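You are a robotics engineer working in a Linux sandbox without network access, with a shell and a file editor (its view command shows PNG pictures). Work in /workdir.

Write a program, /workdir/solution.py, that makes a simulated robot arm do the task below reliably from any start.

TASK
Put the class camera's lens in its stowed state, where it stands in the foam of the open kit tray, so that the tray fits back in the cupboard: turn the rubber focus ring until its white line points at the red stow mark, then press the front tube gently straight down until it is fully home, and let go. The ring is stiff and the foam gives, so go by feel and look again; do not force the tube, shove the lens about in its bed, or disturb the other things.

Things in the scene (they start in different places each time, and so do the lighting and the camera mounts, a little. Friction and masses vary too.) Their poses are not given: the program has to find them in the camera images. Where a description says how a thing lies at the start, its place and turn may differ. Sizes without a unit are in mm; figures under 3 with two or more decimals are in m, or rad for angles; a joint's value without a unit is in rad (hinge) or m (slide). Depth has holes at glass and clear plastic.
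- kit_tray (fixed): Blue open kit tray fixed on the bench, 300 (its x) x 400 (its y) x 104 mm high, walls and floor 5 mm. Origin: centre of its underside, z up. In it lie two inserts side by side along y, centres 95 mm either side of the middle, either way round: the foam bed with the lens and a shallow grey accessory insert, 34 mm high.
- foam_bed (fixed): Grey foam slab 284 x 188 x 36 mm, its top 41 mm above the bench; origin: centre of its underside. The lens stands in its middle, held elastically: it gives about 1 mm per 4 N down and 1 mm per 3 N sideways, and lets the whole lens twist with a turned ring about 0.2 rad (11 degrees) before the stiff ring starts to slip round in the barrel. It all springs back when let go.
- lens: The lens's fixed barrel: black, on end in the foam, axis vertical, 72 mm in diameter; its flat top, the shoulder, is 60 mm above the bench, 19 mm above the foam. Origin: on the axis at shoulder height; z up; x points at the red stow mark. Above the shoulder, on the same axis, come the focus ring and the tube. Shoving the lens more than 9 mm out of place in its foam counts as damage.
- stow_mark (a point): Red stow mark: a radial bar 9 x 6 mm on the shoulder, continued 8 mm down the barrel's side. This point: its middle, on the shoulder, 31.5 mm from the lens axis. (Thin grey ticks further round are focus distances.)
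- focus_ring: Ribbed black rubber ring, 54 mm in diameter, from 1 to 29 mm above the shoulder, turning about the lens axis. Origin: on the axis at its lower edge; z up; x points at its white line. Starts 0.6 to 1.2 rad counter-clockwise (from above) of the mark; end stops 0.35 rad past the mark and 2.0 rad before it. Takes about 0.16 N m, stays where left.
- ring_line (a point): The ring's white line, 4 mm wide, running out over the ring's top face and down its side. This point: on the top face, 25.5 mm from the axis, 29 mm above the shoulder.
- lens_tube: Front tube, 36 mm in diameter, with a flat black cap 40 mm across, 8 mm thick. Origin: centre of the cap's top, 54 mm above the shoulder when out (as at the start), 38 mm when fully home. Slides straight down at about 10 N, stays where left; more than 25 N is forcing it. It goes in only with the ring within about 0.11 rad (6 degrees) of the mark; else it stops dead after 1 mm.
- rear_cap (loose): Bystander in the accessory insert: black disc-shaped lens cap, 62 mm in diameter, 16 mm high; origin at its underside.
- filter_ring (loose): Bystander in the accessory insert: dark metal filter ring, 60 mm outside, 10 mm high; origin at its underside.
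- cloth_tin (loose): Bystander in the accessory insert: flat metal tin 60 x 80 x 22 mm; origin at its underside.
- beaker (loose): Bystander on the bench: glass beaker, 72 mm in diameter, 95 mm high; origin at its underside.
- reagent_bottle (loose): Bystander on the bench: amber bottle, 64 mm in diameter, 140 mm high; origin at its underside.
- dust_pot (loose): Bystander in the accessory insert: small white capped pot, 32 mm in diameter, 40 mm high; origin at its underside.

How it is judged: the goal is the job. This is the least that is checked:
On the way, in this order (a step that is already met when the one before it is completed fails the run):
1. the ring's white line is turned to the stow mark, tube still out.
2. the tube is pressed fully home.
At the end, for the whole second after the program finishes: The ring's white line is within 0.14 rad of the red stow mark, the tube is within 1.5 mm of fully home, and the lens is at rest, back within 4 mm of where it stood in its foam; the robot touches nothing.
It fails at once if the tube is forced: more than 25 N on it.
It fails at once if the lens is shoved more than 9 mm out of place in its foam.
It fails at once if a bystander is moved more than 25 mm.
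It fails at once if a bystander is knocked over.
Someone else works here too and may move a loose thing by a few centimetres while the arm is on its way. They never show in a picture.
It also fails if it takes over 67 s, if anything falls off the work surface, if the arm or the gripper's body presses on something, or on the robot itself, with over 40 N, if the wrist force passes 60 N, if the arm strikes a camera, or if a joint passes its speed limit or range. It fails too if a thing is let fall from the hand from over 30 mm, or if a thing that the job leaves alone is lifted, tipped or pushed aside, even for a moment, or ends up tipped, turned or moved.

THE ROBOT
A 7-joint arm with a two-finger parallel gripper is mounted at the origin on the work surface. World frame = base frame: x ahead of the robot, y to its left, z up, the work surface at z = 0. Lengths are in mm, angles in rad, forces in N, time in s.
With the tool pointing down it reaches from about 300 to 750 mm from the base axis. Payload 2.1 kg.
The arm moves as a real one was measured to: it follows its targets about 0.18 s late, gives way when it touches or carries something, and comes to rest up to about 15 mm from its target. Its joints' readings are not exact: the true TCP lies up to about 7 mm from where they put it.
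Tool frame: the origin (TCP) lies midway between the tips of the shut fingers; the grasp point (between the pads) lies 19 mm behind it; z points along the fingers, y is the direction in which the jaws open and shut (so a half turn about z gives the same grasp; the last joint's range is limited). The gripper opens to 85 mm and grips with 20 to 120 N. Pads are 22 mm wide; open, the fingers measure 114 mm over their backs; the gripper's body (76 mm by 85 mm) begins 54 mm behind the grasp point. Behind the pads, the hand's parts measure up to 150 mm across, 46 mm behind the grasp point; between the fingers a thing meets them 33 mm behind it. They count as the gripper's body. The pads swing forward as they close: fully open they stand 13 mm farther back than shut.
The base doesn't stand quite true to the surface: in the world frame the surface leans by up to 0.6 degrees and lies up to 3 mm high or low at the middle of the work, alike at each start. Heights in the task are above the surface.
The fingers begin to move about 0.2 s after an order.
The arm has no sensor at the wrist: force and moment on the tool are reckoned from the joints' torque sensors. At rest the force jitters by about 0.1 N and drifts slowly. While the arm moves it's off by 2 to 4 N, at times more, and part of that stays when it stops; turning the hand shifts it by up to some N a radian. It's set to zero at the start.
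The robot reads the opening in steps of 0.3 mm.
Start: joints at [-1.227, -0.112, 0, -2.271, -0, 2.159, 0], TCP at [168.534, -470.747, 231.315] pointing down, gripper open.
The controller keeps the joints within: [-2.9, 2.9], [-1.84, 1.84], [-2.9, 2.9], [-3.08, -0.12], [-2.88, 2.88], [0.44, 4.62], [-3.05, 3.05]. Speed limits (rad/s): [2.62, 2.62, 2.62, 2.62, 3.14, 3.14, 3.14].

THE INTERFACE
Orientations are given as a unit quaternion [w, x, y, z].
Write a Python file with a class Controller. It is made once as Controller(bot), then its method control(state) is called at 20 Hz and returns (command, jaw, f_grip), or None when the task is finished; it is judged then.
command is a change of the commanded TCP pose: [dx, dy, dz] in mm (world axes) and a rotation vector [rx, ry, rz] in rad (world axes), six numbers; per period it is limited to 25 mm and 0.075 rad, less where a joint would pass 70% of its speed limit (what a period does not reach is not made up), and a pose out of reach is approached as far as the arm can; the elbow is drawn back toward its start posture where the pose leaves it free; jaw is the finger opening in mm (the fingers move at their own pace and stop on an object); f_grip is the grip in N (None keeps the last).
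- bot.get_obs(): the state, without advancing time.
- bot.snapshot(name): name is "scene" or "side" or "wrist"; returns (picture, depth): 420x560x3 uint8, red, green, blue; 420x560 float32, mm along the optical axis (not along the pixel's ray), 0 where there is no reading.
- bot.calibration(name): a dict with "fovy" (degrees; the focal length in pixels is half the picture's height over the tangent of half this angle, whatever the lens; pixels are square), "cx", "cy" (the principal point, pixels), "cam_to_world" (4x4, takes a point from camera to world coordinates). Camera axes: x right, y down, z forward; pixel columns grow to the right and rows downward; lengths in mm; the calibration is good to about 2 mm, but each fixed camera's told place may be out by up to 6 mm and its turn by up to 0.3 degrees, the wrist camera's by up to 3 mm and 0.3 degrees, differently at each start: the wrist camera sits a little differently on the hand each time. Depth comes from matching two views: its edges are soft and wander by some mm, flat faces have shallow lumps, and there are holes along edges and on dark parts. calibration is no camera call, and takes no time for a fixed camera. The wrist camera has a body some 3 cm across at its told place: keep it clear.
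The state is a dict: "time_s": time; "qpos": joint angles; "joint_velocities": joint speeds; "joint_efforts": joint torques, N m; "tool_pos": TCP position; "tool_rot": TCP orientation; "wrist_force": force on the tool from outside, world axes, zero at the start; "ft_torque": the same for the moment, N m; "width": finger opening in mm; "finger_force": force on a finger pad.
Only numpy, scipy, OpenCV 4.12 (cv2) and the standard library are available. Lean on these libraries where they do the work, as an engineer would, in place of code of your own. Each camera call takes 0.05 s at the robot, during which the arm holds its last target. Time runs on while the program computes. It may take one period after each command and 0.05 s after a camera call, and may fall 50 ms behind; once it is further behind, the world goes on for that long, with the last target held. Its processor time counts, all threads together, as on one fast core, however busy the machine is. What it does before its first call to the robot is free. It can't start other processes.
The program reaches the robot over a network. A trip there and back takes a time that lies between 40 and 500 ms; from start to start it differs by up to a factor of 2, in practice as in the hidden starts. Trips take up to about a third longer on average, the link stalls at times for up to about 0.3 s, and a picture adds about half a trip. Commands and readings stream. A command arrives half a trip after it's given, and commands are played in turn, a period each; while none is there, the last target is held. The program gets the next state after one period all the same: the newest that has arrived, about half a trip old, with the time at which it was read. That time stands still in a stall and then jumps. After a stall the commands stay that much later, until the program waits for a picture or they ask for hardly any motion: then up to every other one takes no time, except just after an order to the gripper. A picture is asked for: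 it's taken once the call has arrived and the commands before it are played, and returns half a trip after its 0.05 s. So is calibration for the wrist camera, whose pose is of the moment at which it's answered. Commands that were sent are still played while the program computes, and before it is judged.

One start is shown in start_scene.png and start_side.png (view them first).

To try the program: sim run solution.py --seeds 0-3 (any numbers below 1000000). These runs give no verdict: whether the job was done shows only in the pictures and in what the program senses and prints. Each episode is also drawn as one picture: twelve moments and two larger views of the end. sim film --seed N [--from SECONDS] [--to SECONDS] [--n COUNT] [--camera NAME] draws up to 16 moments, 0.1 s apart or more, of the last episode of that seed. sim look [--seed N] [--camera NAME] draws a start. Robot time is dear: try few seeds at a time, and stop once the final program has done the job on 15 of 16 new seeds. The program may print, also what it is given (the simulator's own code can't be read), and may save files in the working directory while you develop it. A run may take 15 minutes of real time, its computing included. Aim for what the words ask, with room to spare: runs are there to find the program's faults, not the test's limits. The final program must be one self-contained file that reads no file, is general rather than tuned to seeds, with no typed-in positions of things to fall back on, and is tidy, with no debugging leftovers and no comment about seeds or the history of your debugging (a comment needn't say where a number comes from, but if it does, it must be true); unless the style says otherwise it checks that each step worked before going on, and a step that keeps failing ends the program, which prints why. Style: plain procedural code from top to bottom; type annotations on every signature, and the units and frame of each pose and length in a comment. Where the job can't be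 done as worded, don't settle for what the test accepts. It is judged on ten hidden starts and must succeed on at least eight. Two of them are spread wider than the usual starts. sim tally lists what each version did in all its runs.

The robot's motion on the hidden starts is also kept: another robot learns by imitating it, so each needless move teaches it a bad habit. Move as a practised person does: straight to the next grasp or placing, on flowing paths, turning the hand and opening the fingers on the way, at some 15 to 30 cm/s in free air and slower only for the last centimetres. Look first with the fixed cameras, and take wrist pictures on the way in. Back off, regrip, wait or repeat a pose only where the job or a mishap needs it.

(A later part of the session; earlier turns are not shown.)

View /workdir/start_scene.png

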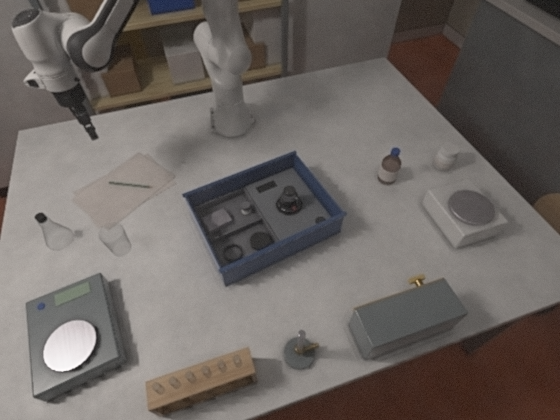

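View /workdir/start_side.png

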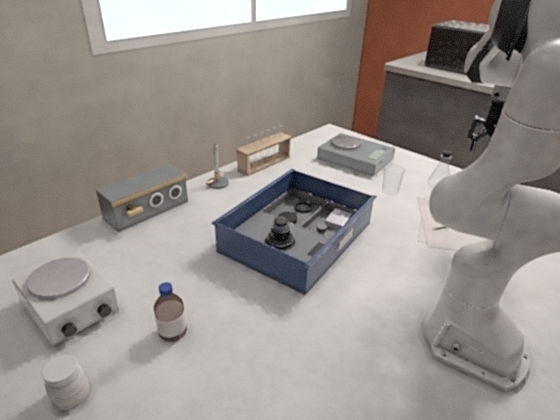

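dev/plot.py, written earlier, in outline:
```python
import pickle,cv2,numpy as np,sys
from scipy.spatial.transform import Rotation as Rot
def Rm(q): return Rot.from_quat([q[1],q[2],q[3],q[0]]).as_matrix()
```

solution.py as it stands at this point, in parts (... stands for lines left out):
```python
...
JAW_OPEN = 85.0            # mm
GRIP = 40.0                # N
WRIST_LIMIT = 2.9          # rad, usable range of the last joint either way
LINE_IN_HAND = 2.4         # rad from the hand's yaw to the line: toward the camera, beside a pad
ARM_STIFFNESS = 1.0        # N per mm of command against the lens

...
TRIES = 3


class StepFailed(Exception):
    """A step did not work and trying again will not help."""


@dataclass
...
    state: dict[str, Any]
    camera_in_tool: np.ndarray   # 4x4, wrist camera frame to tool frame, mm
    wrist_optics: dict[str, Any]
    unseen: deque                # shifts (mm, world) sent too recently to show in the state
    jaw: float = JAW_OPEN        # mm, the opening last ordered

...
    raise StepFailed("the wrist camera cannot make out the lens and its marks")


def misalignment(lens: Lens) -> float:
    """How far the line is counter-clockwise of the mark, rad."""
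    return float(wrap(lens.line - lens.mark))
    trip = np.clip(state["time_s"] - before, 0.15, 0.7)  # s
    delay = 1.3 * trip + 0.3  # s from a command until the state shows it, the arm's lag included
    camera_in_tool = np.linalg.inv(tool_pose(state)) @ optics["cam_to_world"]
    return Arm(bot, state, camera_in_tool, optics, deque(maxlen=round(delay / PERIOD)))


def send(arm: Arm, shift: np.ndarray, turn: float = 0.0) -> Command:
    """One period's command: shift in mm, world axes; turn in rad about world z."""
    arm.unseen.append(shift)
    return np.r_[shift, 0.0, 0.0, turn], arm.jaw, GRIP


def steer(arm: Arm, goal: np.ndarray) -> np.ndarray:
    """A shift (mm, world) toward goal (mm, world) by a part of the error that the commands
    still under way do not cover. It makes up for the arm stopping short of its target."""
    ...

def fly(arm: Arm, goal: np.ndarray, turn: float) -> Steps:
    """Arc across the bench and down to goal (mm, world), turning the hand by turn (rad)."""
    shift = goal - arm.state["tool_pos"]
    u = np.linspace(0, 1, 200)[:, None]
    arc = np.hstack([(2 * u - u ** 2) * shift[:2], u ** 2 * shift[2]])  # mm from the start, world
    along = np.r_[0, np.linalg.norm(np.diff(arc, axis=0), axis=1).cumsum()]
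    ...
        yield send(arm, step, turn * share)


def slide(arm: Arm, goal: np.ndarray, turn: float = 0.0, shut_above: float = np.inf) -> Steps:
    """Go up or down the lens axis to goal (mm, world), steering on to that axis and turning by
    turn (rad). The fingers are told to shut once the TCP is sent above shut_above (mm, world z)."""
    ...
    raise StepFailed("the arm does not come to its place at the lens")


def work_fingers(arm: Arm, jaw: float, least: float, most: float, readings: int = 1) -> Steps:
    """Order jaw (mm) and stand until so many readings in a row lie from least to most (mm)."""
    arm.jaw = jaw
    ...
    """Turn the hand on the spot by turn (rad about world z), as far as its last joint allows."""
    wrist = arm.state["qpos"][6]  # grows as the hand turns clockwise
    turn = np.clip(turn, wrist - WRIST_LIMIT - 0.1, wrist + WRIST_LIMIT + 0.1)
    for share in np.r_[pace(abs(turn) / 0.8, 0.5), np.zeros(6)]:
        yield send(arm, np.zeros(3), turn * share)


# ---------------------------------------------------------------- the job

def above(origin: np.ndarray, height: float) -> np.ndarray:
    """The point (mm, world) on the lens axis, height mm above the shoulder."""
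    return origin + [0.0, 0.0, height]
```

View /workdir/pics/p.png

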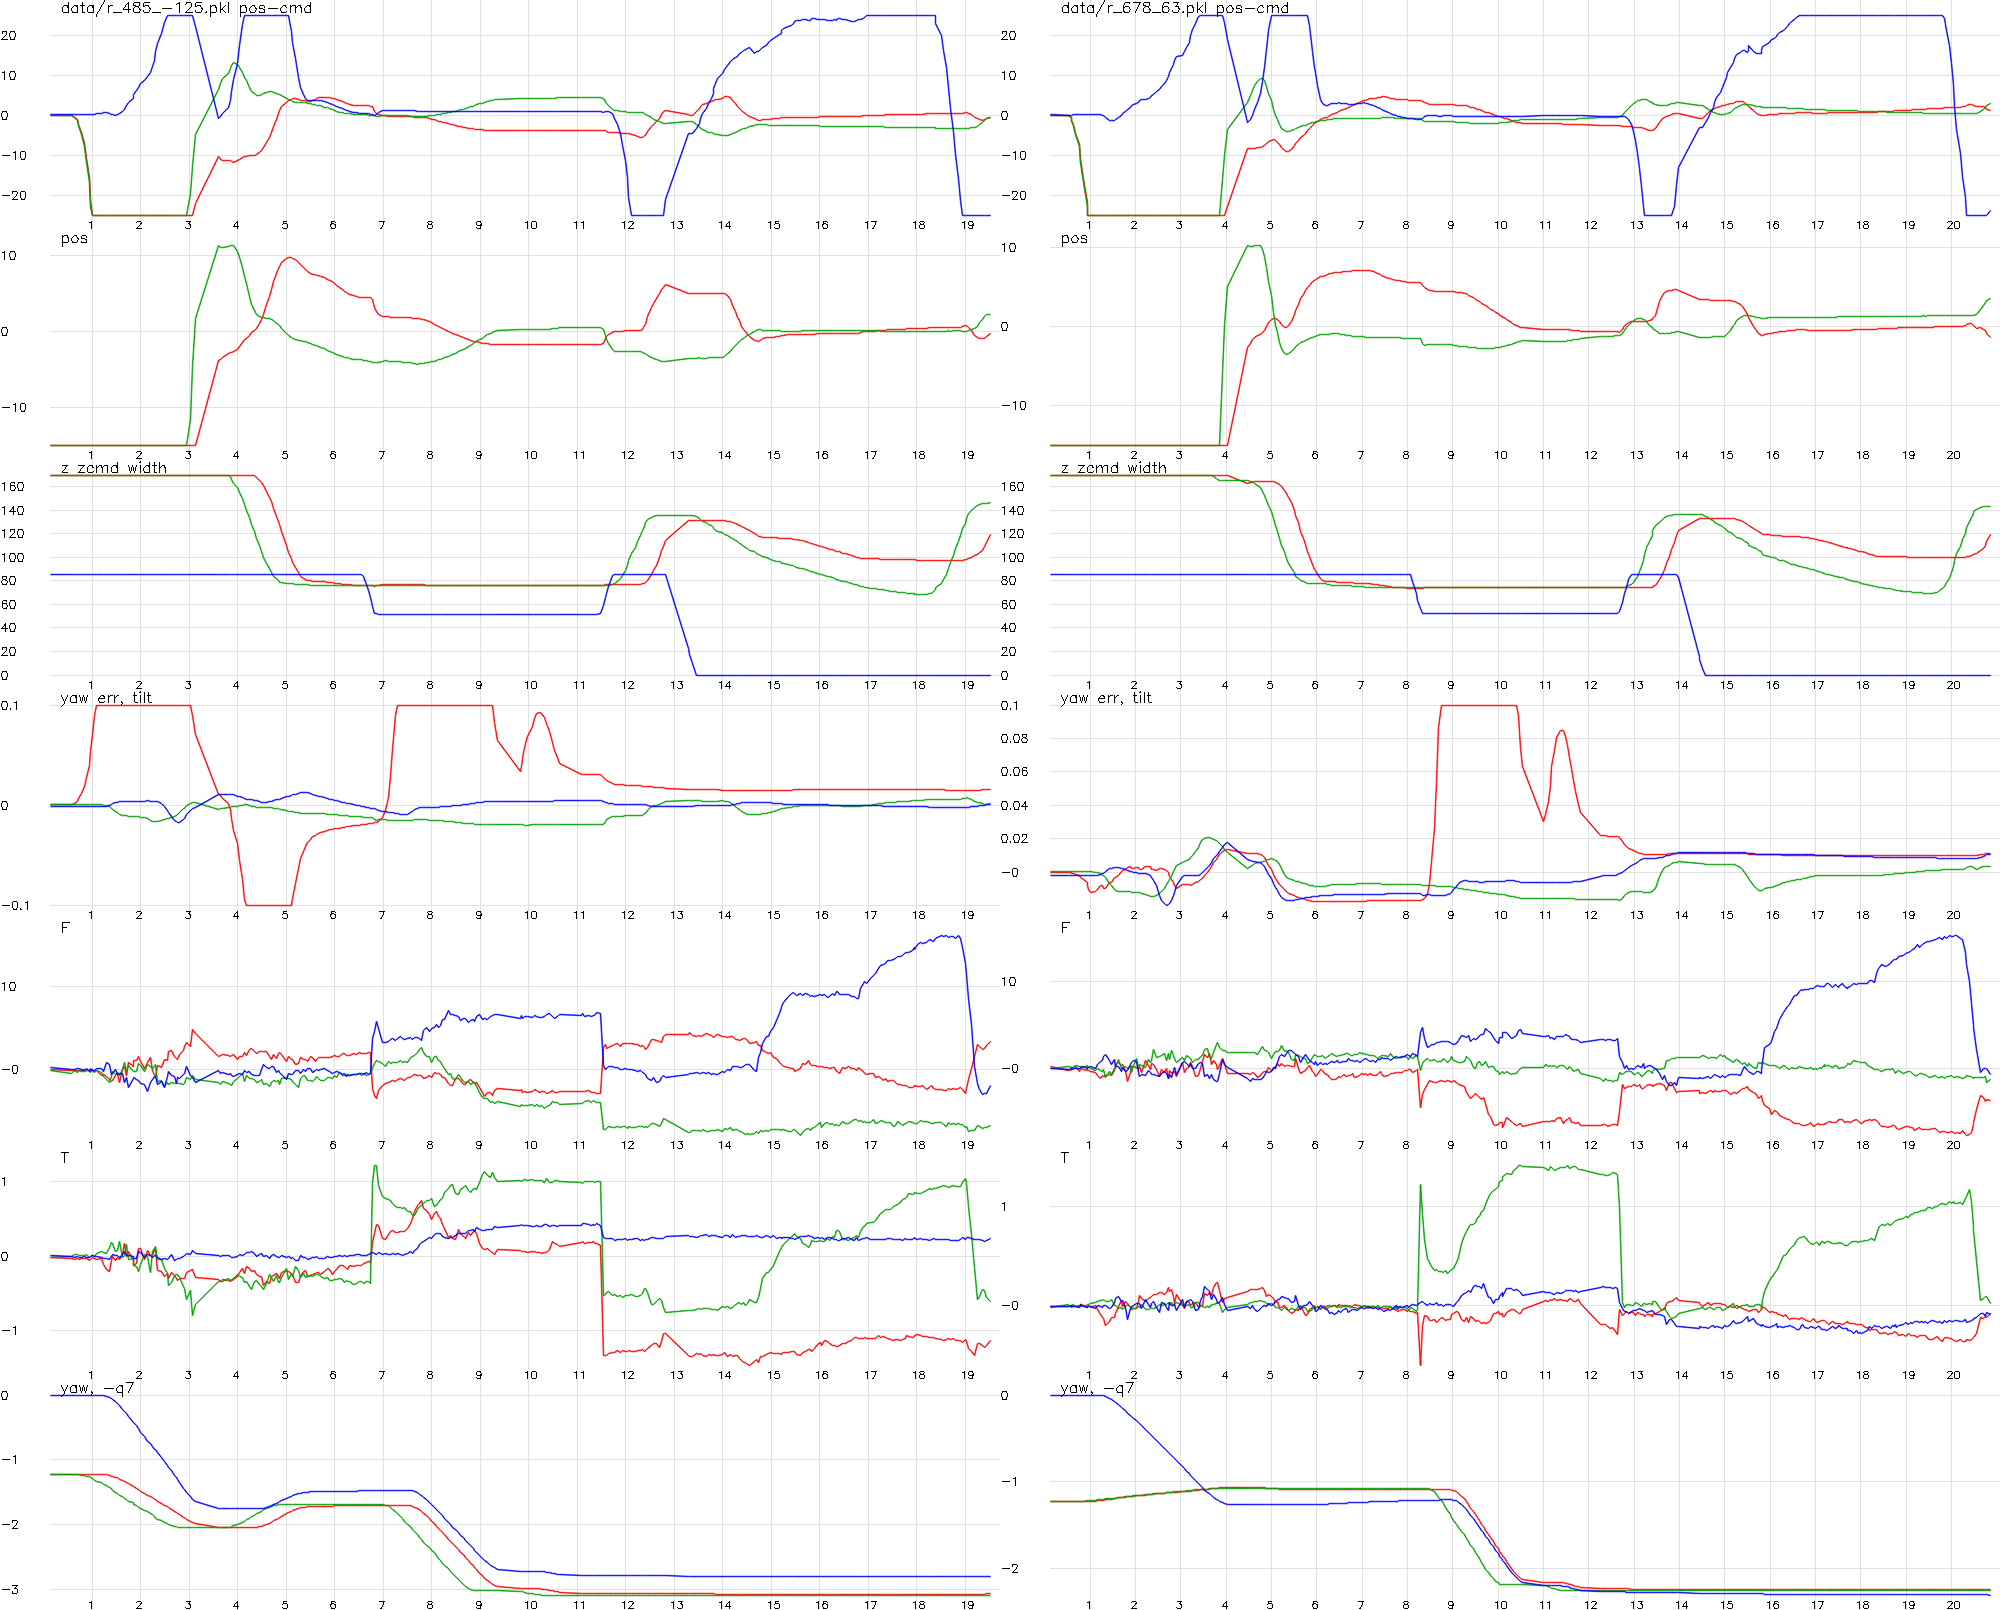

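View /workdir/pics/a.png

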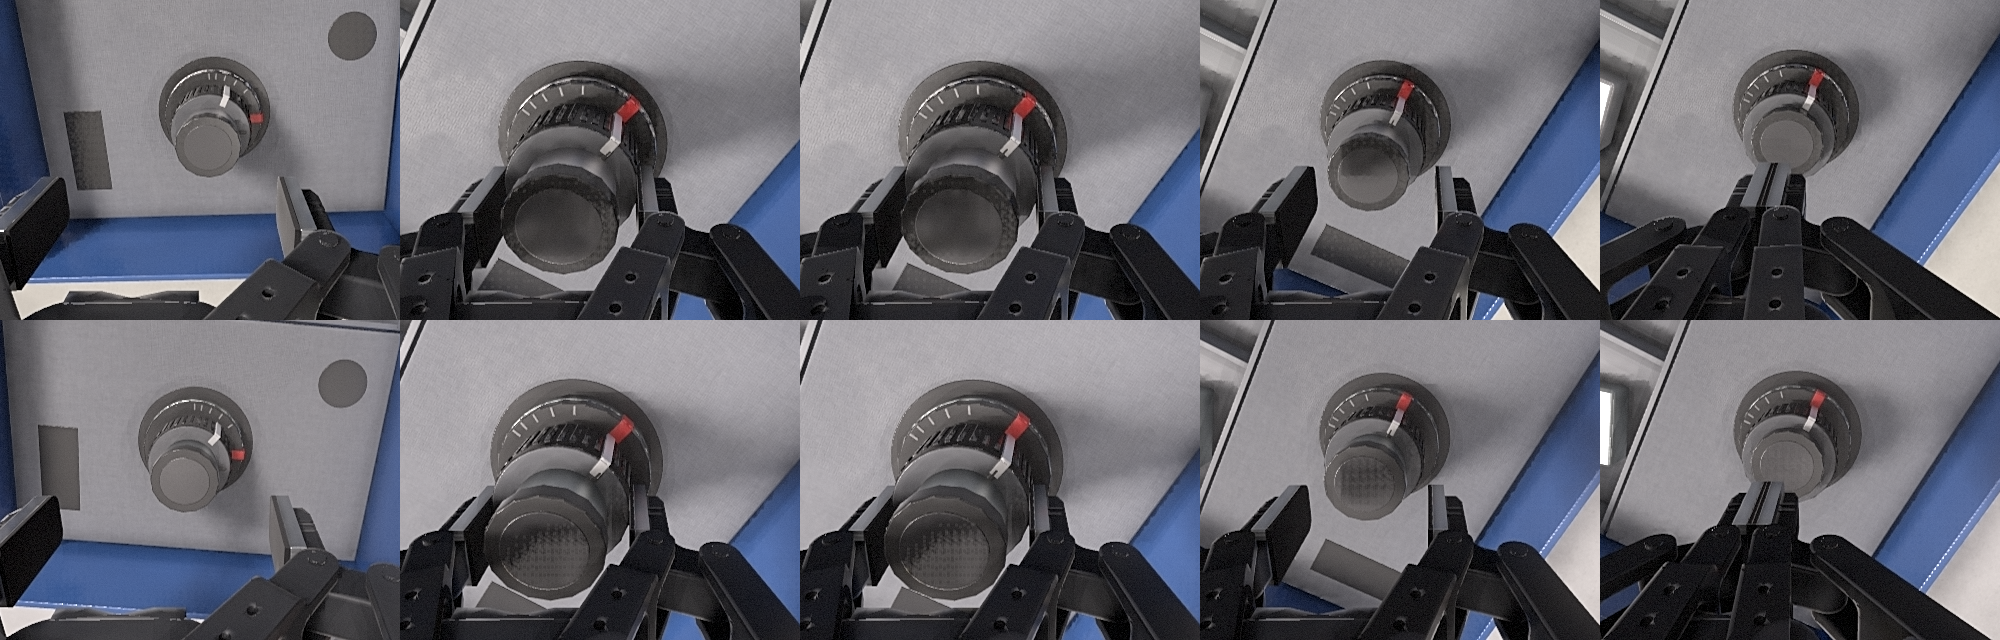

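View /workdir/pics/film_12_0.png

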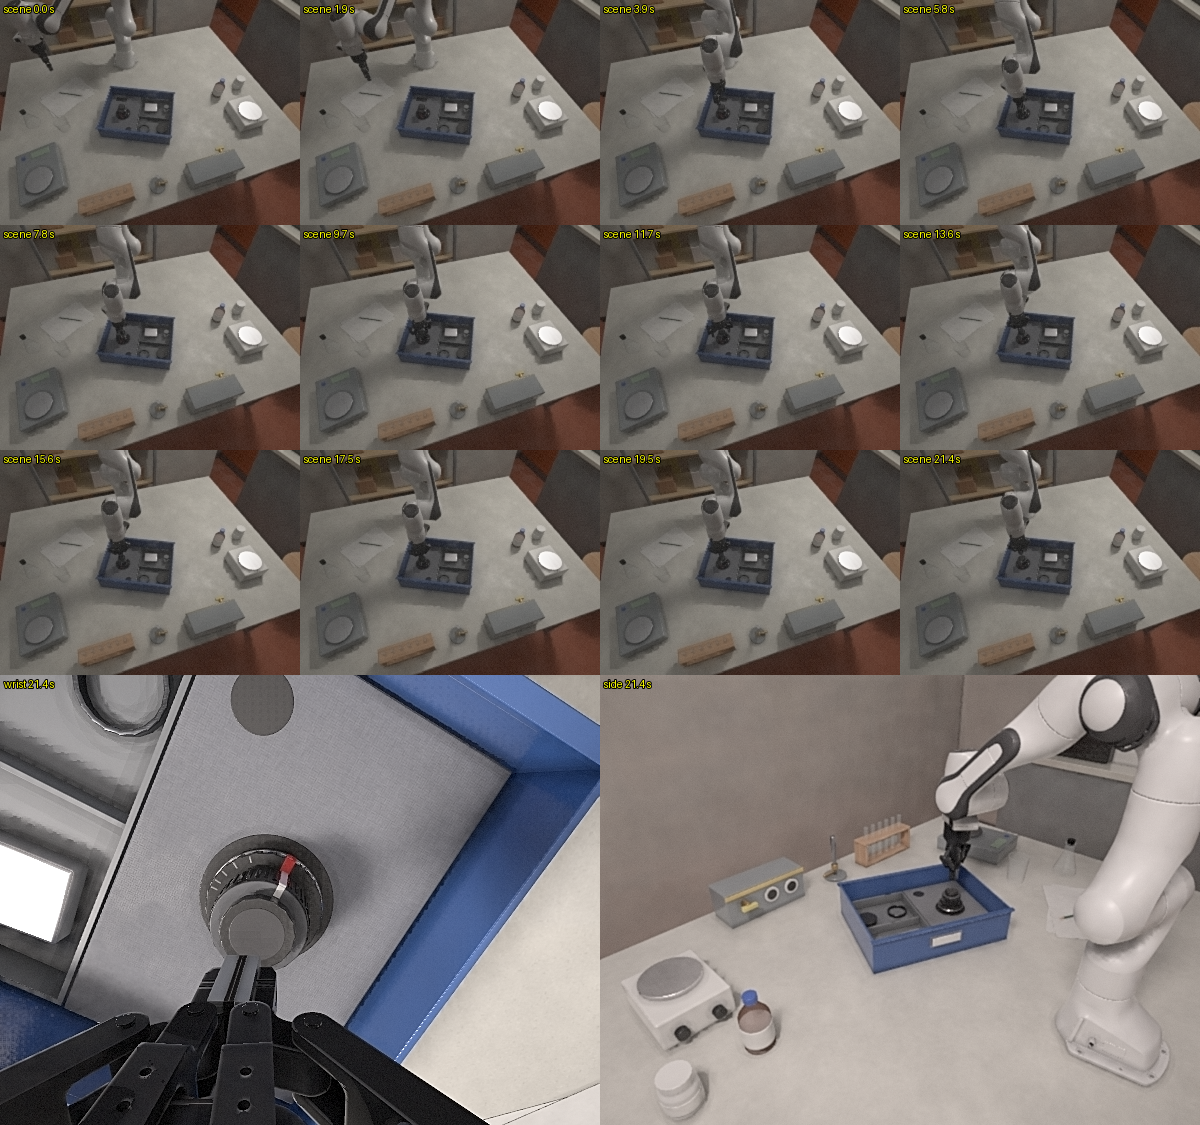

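```bash
cd /workdir; python3 - <<'E'
import re
s=open('solution.py').read()
def rep(a,b,n=1):
    global s
    assert s.count(a)==n,(a,s.count(a)); s=s.replace(a,b)
def between(a,b,new):
    global s
    i=s.index(a); j=s.index(b,i); s=s[:i]+new+s[j:]

between('LINE_IN_HAND = 2.4','\n\nclass StepFailed','''WRIST_GIVE = 0.045         # rad that the hand falls short of a turn against the ring
ARM_STIFFNESS = 1.0        # N per mm of command against the lens, at most
# Where the line may lie from the hand's yaw, rad: between the pads, on the wrist camera's side.
LINE_IN_HAND_LEAST, LINE_IN_HAND, LINE_IN_HAND_MOST = 2.15, 2.4, 3.3

# What counts as done, and how hard to try.
GRASP_TOLERANCE = (4.5, 2.5, 3.5)  # mm along the tool's x, y and z
TURN_TOLERANCE = 0.04      # rad between line and mark, while the ring is held
PRESS_TOLERANCE = 0.07     # rad between line and mark, to go on to the press
STOWED_TOLERANCE = 0.11    # rad between line and mark, at the end
HOME_TOLERANCE = 1.0       # mm of tube still out
PRESS_LIMITS = (18.0, 20.0, 21.0)  # N, for the first and any further presses
TRIES = 3
''')
rep('''    unseen: deque                # shifts''','''    target: np.ndarray           # mm, world: where the commands so far have sent the TCP
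    unseen: deque                # shifts''')
between('def look(','def misalignment','')
rep('''    return Arm(bot, state, camera_in_tool, optics, deque(maxlen=round(delay / PERIOD)))''',
'''    return Arm(bot, state, camera_in_tool, optics, np.array(state["tool_pos"]),
               deque(maxlen=round(delay / PERIOD)))''')
rep('''    arm.unseen.append(shift)
''','''    arm.target += shift
    arm.unseen.append(shift)
''')
rep('''def steer(''','''def hold(arm: Arm, seconds: float) -> Steps:
    for _ in range(round(seconds / PERIOD)):
        yield send(arm, np.zeros(3))


def steer(''')
rep('''    shift = goal - arm.state["tool_pos"]
    u =''','''    shift = goal - arm.target
    u =''')
between('def slide(','def work_fingers','''def descend(arm: Arm, goal: np.ndarray, turn: float) -> Steps:
    """Go down to goal (mm, world), turning by turn (rad): on to the vertical through goal early,
    then steering along it until the TCP has truly arrived."""
    shift = goal - arm.target
    sideways = pace(0.0, 0.55)
    for count, share in enumerate(pace(max(abs(shift[2]) / 120, abs(turn) / 1.0), 0.8)):
        side = shift * sideways[count] if count < len(sideways) else steer(arm, goal)
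        yield send(arm, np.r_[side[:2], shift[2] * share], turn * share)
    for _ in range(round(6.0 / PERIOD)):
        error = (goal - arm.state["tool_pos"]) @ tool_pose(arm.state)[:3, :3]  # mm, tool frame
        if np.all(abs(error) < GRASP_TOLERANCE):
            return
        yield send(arm, steer(arm, goal))
    raise StepFailed("the hand does not come to its place round the ring")


def rise(arm: Arm, top: float, shut_above: float = np.inf) -> Steps:
    """Go straight up to top, shutting the fingers once past shut_above (both mm, world z)."""
    distance = top - arm.target[2]
    for share in pace(distance / 150, 0.7):
        if arm.target[2] > shut_above:
            arm.jaw = 0.0
        yield send(arm, np.array([0.0, 0.0, distance * share]))


''')
rep('np.r_[pace(abs(turn) / 0.8, 0.5), np.zeros(6)]','pace(abs(turn) / 0.8, 0.5)')
between('def above(','class Controller','''def look(arm: Arm, guess: np.ndarray, need_marks: bool = True) -> Steps:
    """Measure the lens near guess (mm, world) with the wrist camera; returns a Lens."""
    yield from hold(arm, 0.3)  # the arm lags, and the state is newer than the picture
    for _ in range(TRIES):
        picture, depth = arm.bot.snapshot("wrist")
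        arm.state = arm.bot.get_obs()
        arm.unseen.clear()
        camera = dict(arm.wrist_optics, cam_to_world=tool_pose(arm.state) @ arm.camera_in_tool)
        lens = measure_lens(picture, depth, camera, guess)
        if lens is not None and (marks_seen(lens) or not need_marks):
            return lens
    raise StepFailed("the wrist camera cannot make out the lens and its marks")


def ring_turn(offset: float) -> float:
    """The hand's turn (rad) that takes up all the give and then slips the ring by -offset."""
    return -offset - np.sign(offset) * (FOAM_TWIST + WRIST_GIVE)


def leave_room(wrist: float, offset: float) -> float:
    """The last joint's angle (rad) nearest to wrist from which the whole ring turn fits."""
    turn = ring_turn(offset)
    return float(np.clip(wrist, -WRIST_LIMIT + max(turn, 0), WRIST_LIMIT + min(turn, 0)))


def approach(arm: Arm) -> Steps:
    """Find the lens and fly above it, the wrist camera on the side of its marks; returns a Lens."""
    origin, mark = survey(arm.bot)  # mm and rad, world
    if mark is None:
        mark = bearing(origin)
    # With the hand pointing down, its yaw is the arm's bearing less the last joint's angle.
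    # Clockwise, the ring turn uses up that joint's range, so it goes the other way round early.
    wrist = wrap(bearing(origin) - (mark + TYPICAL_OFFSET - LINE_IN_HAND) + 0.7) - 0.7
    yaw = bearing(origin) - leave_room(wrist, TYPICAL_OFFSET)
    yield from fly(arm, origin + [0.0, 0.0, LOOK_Z], yaw - hand_yaw(arm.state))
    for _ in range(TRIES):
        lens = yield from look(arm, origin, need_marks=False)
        if marks_seen(lens):
            return lens
        # Carry the camera round toward the hidden mark; the red one lies clockwise of the line.
        yield from twist(arm, 0.9 if lens.line is None else -0.6)
    return (yield from look(arm, origin))


def turn_ring(arm: Arm, lens: Lens) -> Steps:
    """Grip the ring, turn it until the camera shows line on mark, let go, rise and look again;
    returns a Lens."""
    offset = misalignment(lens)
    line_in_hand = (lens.line - hand_yaw(arm.state)) % (2 * np.pi)
    wrist = arm.state["qpos"][6]
    wanted = wrist + np.clip(line_in_hand, LINE_IN_HAND_LEAST, LINE_IN_HAND_MOST) - line_in_hand
    yield from work_fingers(arm, JAW_OPEN, JAW_OPEN - 10, np.inf)
    yield from descend(arm, lens.origin + [0.0, 0.0, GRASP_Z], wrist - leave_room(wanted, offset))
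    yield from work_fingers(arm, 0.0, 2 * RING_R - 5, 2 * RING_R + 4, readings=3)

    line_in_hand = lens.line - hand_yaw(arm.state)
    turn = ring_turn(offset)
    for _ in range(TRIES):
        yield from twist(arm, turn)
        held = yield from look(arm, lens.origin, need_marks=False)
        if not marks_seen(held) or abs(wrap(held.line - hand_yaw(arm.state) - line_in_hand)) > 0.3:
            break  # a finger is in the way or the ring has slipped: judge it from above
        offset = misalignment(held)
        if abs(offset) < TURN_TOLERANCE:
            break
        # Going on, the foam is wound up already; going back, it must first unwind.
        turn = -offset if offset * turn < 0 else ring_turn(offset) - np.sign(offset) * FOAM_TWIST

    yield from work_fingers(arm, JAW_OPEN, 2 * RING_R + 6, np.inf)
    yield from rise(arm, lens.origin[2] + READY_Z, shut_above=lens.origin[2] + TUBE_OUT_Z + 5)
    return (yield from look(arm, lens.origin))


def press_tube(arm: Arm, lens: Lens, limit: float) -> Steps:
    """Press the cap with the shut fingertips until it stops, rise and look again; returns a Lens.

    The arm gives like a spring, so the commands under way tell the force that may yet come.
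    That and the force felt are together kept below limit (N), which allows for late readings.
    """
    yield from work_fingers(arm, 0.0, 0.0, 5.0)
    zero = arm.state["wrist_force"][2]
    forces = deque(maxlen=3)   # N, upward on the tool
    heights = deque(maxlen=8)  # mm, TCP above the shoulder, which sinks with the foam
    for _ in range(round(12.0 / PERIOD)):
        forces.append(arm.state["wrist_force"][2] - zero)
        force = np.mean(forces)
        heights.append(arm.state["tool_pos"][2] - lens.origin[2] + force / FOAM_STIFFNESS)
        enough = limit - (3.5 if heights[-1] < TUBE_HOME_Z + 6 else 1.5)  # N
        if (force > enough and heights[0] - heights[-1] < 0.4) or heights[-1] < TUBE_HOME_Z - 12:
            break
        room = (limit - force) / ARM_STIFFNESS + sum(shift[2] for shift in arm.unseen)  # mm
        down = np.clip(0.25 * room, -1.0, 1.25)  # mm
        yield send(arm, np.r_[steer(arm, lens.origin)[:2], -down])
    yield from rise(arm, lens.origin[2] + LEAVE_Z)
    return (yield from look(arm, lens.origin))


def stow_lens(arm: Arm) -> Steps:
    lens = yield from approach(arm)
    for limit in PRESS_LIMITS:
        for _ in range(TRIES):
            if abs(misalignment(lens)) > PRESS_TOLERANCE:
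                lens = yield from turn_ring(arm, lens)
        if abs(misalignment(lens)) > PRESS_TOLERANCE:
            raise StepFailed(f"the line stays {misalignment(lens):+.2f} rad from the mark")
        lens = yield from press_tube(arm, lens, limit)
        outcome = (f"line {misalignment(lens):+.3f} rad from the mark, "
                   f"tube {lens.tube - TUBE_HOME_Z:+.1f} mm from home")
        if lens.tube - TUBE_HOME_Z < HOME_TOLERANCE and abs(misalignment(lens)) < STOWED_TOLERANCE:
            print(f"Stowed: {outcome}.")
            return
    raise StepFailed(f"pressing does not stow the lens ({outcome})")


def run(arm: Arm) -> Steps:
    """Do the job; if a step keeps failing, say why and leave the lens free."""
    try:
        yield from stow_lens(arm)
    except StepFailed as failure:
        print(f"Stopped: {failure}.")
        if arm.target[2] < SHOULDER_HEIGHT + TUBE_OUT_Z:
            arm.jaw = JAW_OPEN
            yield from hold(arm, 0.6)
            yield from rise(arm, SHOULDER_HEIGHT + LEAVE_Z)


''')
rep('''def misalignment(''','''def marks_seen(lens: Lens) -> bool:
    return lens.mark is not None and lens.line is not None


def misalignment(''')
open('solution.py','w').write(s)
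E
cat > dev/margin.py <<'E'
import sys;sys.path.insert(0,'dev')
import plot,pickle,glob,cv2,numpy as np
import solution as S
from scipy import ndimage
fs=S.find_stripe; out=[]
def spy(signal,in_view,width,least):
    profile=np.median(signal,axis=0);count=round(width/S.BEARING_STEP)
    sm=ndimage.uniform_filter1d(profile,count//2,mode='wrap')
    c=(sm-np.maximum(np.roll(sm,count),np.roll(sm,-count)))*in_view
    p=c.argmax(); c2=np.roll(c,-p+count)[2*count:]
    out.append('%3.0f/%-3.0f'%(c[p],c2.max())); return fs(signal,in_view,width,least)
S.find_stripe=spy
for f in sys.argv[1:]:
    L,P,F=pickle.load(open(f,'rb')); print(f.ljust(22),end=' ')
    class B:
        def snapshot(s,n): return F[0][0]
        def calibration(s,n): return F[0][1]
    out.clear(); S.survey(B()); print(*out,end=' || ')
    for (im,dep),cam,st,g,l in P:
        out.clear(); S.measure_lens(im,dep,cam,g); print(*out,end=' | ')
    print()
E
python3 dev/margin.py data/r_*; mkdir -p data/old; mv data/r_* data/old; cat solution.py dev/tail.py > dev/logged.py; sim run dev/logged.py --seeds 2-5;python3 dev/margin.py data/r_*; python3 dev/plot.py $(ls data/r_* | head -2); cp pics/p.png pics/q.png;  python3 dev/plot.py $(ls data/r_* | tail -2)
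```

View /workdir/pics/p.png

View /workdir/pics/q.png

```text
data/r_485_-125.pkl      4/1   ||  70/0   100/8   | 102/1    86/26  | 105/1    89/54  |  90/1    68/17  |  89/1   104/6   | 
data/r_678_63.pkl        8/1   ||  85/1    93/2   |  92/1    71/27  |  95/1    62/30  |  93/0    81/8   |  96/0    97/4   | 
seed 2: ran (21.78 s)
  peaks (forces smoothed over 0.04 s; joint_speed as a share of its limit): {'wrist_N': 15.78, 'joint_speed': 0.29}
  printed:
    survey [524.1 -62.8  61.4] -0.34518173226970994 delay ticks 11
    t=4.3 look org [523.4 -72.7  64.7] tube 54.0 mark -0.347 line 0.606 off 0.953 | tcp-org [ -6.5  11.7 101.3] yaw -1.83 q7 1.72 w 85.0 cpu 0.02
    t=11.1 look org [521.8 -71.7  64.5] tube 52.5 mark -0.553 line -0.563 off -0.01 | tcp-org [-2.3  0.8 10.4] yaw -2.99 q7 2.85 w 52.1 cpu 0.02
    t=13.6 look org [519.9 -71.8  64.6] tube 54.0 mark -0.345 line -0.36 off -0.015 | tcp-org [ 2.4 -0.  68.9] yaw -3.01 q7 2.86 w 0.0 cpu 0.04
    t=20.3 look org [520.1 -71.6  64.6] tube 37.9 mark -0.359 line -0.377 off -0.019 | tcp-org [-1.6  1.2 86.5] yaw -3.01 q7 2.86 w 0.0 cpu 0.03
    Stowed: line -0.019 rad from the mark, tube -0.1 mm from home.
    log 524_-62
seed 3: ran (20.56 s)
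  peaks (forces smoothed over 0.04 s; joint_speed as a share of its limit): {'wrist_N': 15.34, 'joint_speed': 0.25}
  printed:
    survey [ 560.8 -124.8   61.1] 0.10569856513338838 delay ticks 10
    t=4.2 look org [ 557.1 -129.9   65.7] tube 54.3 mark 0.087 line 1.139 off 1.053 | tcp-org [ -3.2   7.5 100. ] yaw -1.38 q7 1.21 w 85.0 cpu 0.02
    t=10.2 look org [ 557.6 -130.2   66. ] tube 52.8 mark -0.11 line -0.12 off -0.01 | tcp-org [-3.8 -1.3 11.4] yaw -2.66 q7 2.41 w 51.7 cpu 0.03
    t=12.6 look org [ 555.9 -130.    66. ] tube 54.0 mark 0.099 line 0.083 off -0.016 | tcp-org [ 0.8  0.7 69.1] yaw -2.68 q7 2.42 w 1.0 cpu 0.03
    t=19.1 look org [ 555.5 -129.8   65.8] tube 38.3 mark 0.088 line 0.07 off -0.018 | tcp-org [ 2.1  0.2 87.3] yaw -2.68 q7 2.43 w 0.0 cpu 0.03
    Stowed: line -0.018 rad from the mark, tube +0.3 mm from home.
    log 560_-124
seed 4: ran (19.93 s)
  peaks (forces smoothed over 0.04 s; joint_speed as a share of its limit): {'wrist_N': 14.73, 'joint_speed': 0.29}
  printed:
    survey [ 629.1 -157.6   68.6] -0.48723290089685056 delay ticks 10
    t=4.3 look org [ 627.4 -166.1   64.2] tube 53.9 mark -0.35 line 0.65 off 1.0 | tcp-org [ -4.2  10.1 108.4] yaw -1.97 q7 1.79 w 85.0 cpu 0.02
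    t=9.5 look org [ 628.8 -165.2   64.2] tube 52.7 mark -0.572 line -0.565 off 0.007 | tcp-org [-2.7  0.3 14.8] yaw -3.07 q7 2.77 w 51.7 cpu 0.02
    t=11.9 look org [ 626.6 -165.4   64.4] tube 54.0 mark -0.357 line -0.353 off 0.003 | tcp-org [ 4.5  1.4 69.7] yaw -3.08 q7 2.79 w 0.3 cpu 0.02
    t=18.5 look org [ 626.6 -165.8   64.4] tube 38.0 mark -0.346 line -0.341 off 0.005 | tcp-org [-2.4  1.2 88.1] yaw -3.08 q7 2.80 w 0.0 cpu 0.03
    Stowed: line +0.005 rad from the mark, tube -0.0 mm from home.
    log 629_-157
seed 5: ran (22.93 s, 0.07 s of it while the program computed)
  peaks (forces smoothed over 0.04 s; joint_speed as a share of its limit): {'wrist_N': 15.31, 'joint_speed': 0.28}
  printed:
    survey [675.1 112.4  62.8] -0.19485217703206414 delay ticks 15
    t=5.4 look org [677.1 112.   63.8] tube 54.3 mark -0.166 line 0.625 off 0.791 | tcp-org [ -5.4  -2.6 101.7] yaw -1.58 q7 1.85 w 85.0 cpu 0.04
    t=10.6 look org [677.2 112.5  65. ] tube 53.8 mark -0.386 line -0.393 off -0.007 | tcp-org [-1.3  0.8 13.2] yaw -2.60 q7 2.73 w 52.1 cpu 0.05
    t=13.1 look org [676.6 111.5  64.7] tube 54.0 mark -0.171 line -0.171 off 0.0 | tcp-org [ 2.3  5.9 69.4] yaw -2.62 q7 2.75 w 0.0 cpu 0.03
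    t=21.5 look org [676.9 111.2  64.6] tube 38.3 mark -0.164 line -0.173 off -0.009 | tcp-org [-2.3 -0.5 88.6] yaw -2.62 q7 2.76 w 0.0 cpu 0.03
    Stowed: line -0.009 rad from the mark, tube +0.3 mm from home.
    log 675_112
seed 2 drawn, picture: /workdir/pics/film_16_2.png
seed 3 drawn, picture: /workdir/pics/film_16_3.png
seed 4 drawn, picture: /workdir/pics/film_16_4.png
seed 5 drawn, picture: /workdir/pics/film_16_5.png
4 run
data/r_524_-62.pkl      10/0   || 115/1   101/7   | 148/3   106/4   | 138/1   104/8   | 132/1   106/6   | 
data/r_560_-124.pkl     13/0   || 112/1   103/4   | 123/1    95/4   | 117/1    96/11  | 114/1   100/4   | 
data/r_629_-157.pkl      5/0   ||  72/1    67/13  | 107/1    73/14  |  85/1    72/3   |  83/1    86/10  | 
data/r_675_112.pkl       8/1   ||  85/0   104/5   |  86/2    49/11  |  84/1    79/4   |  87/1    97/8   |
```

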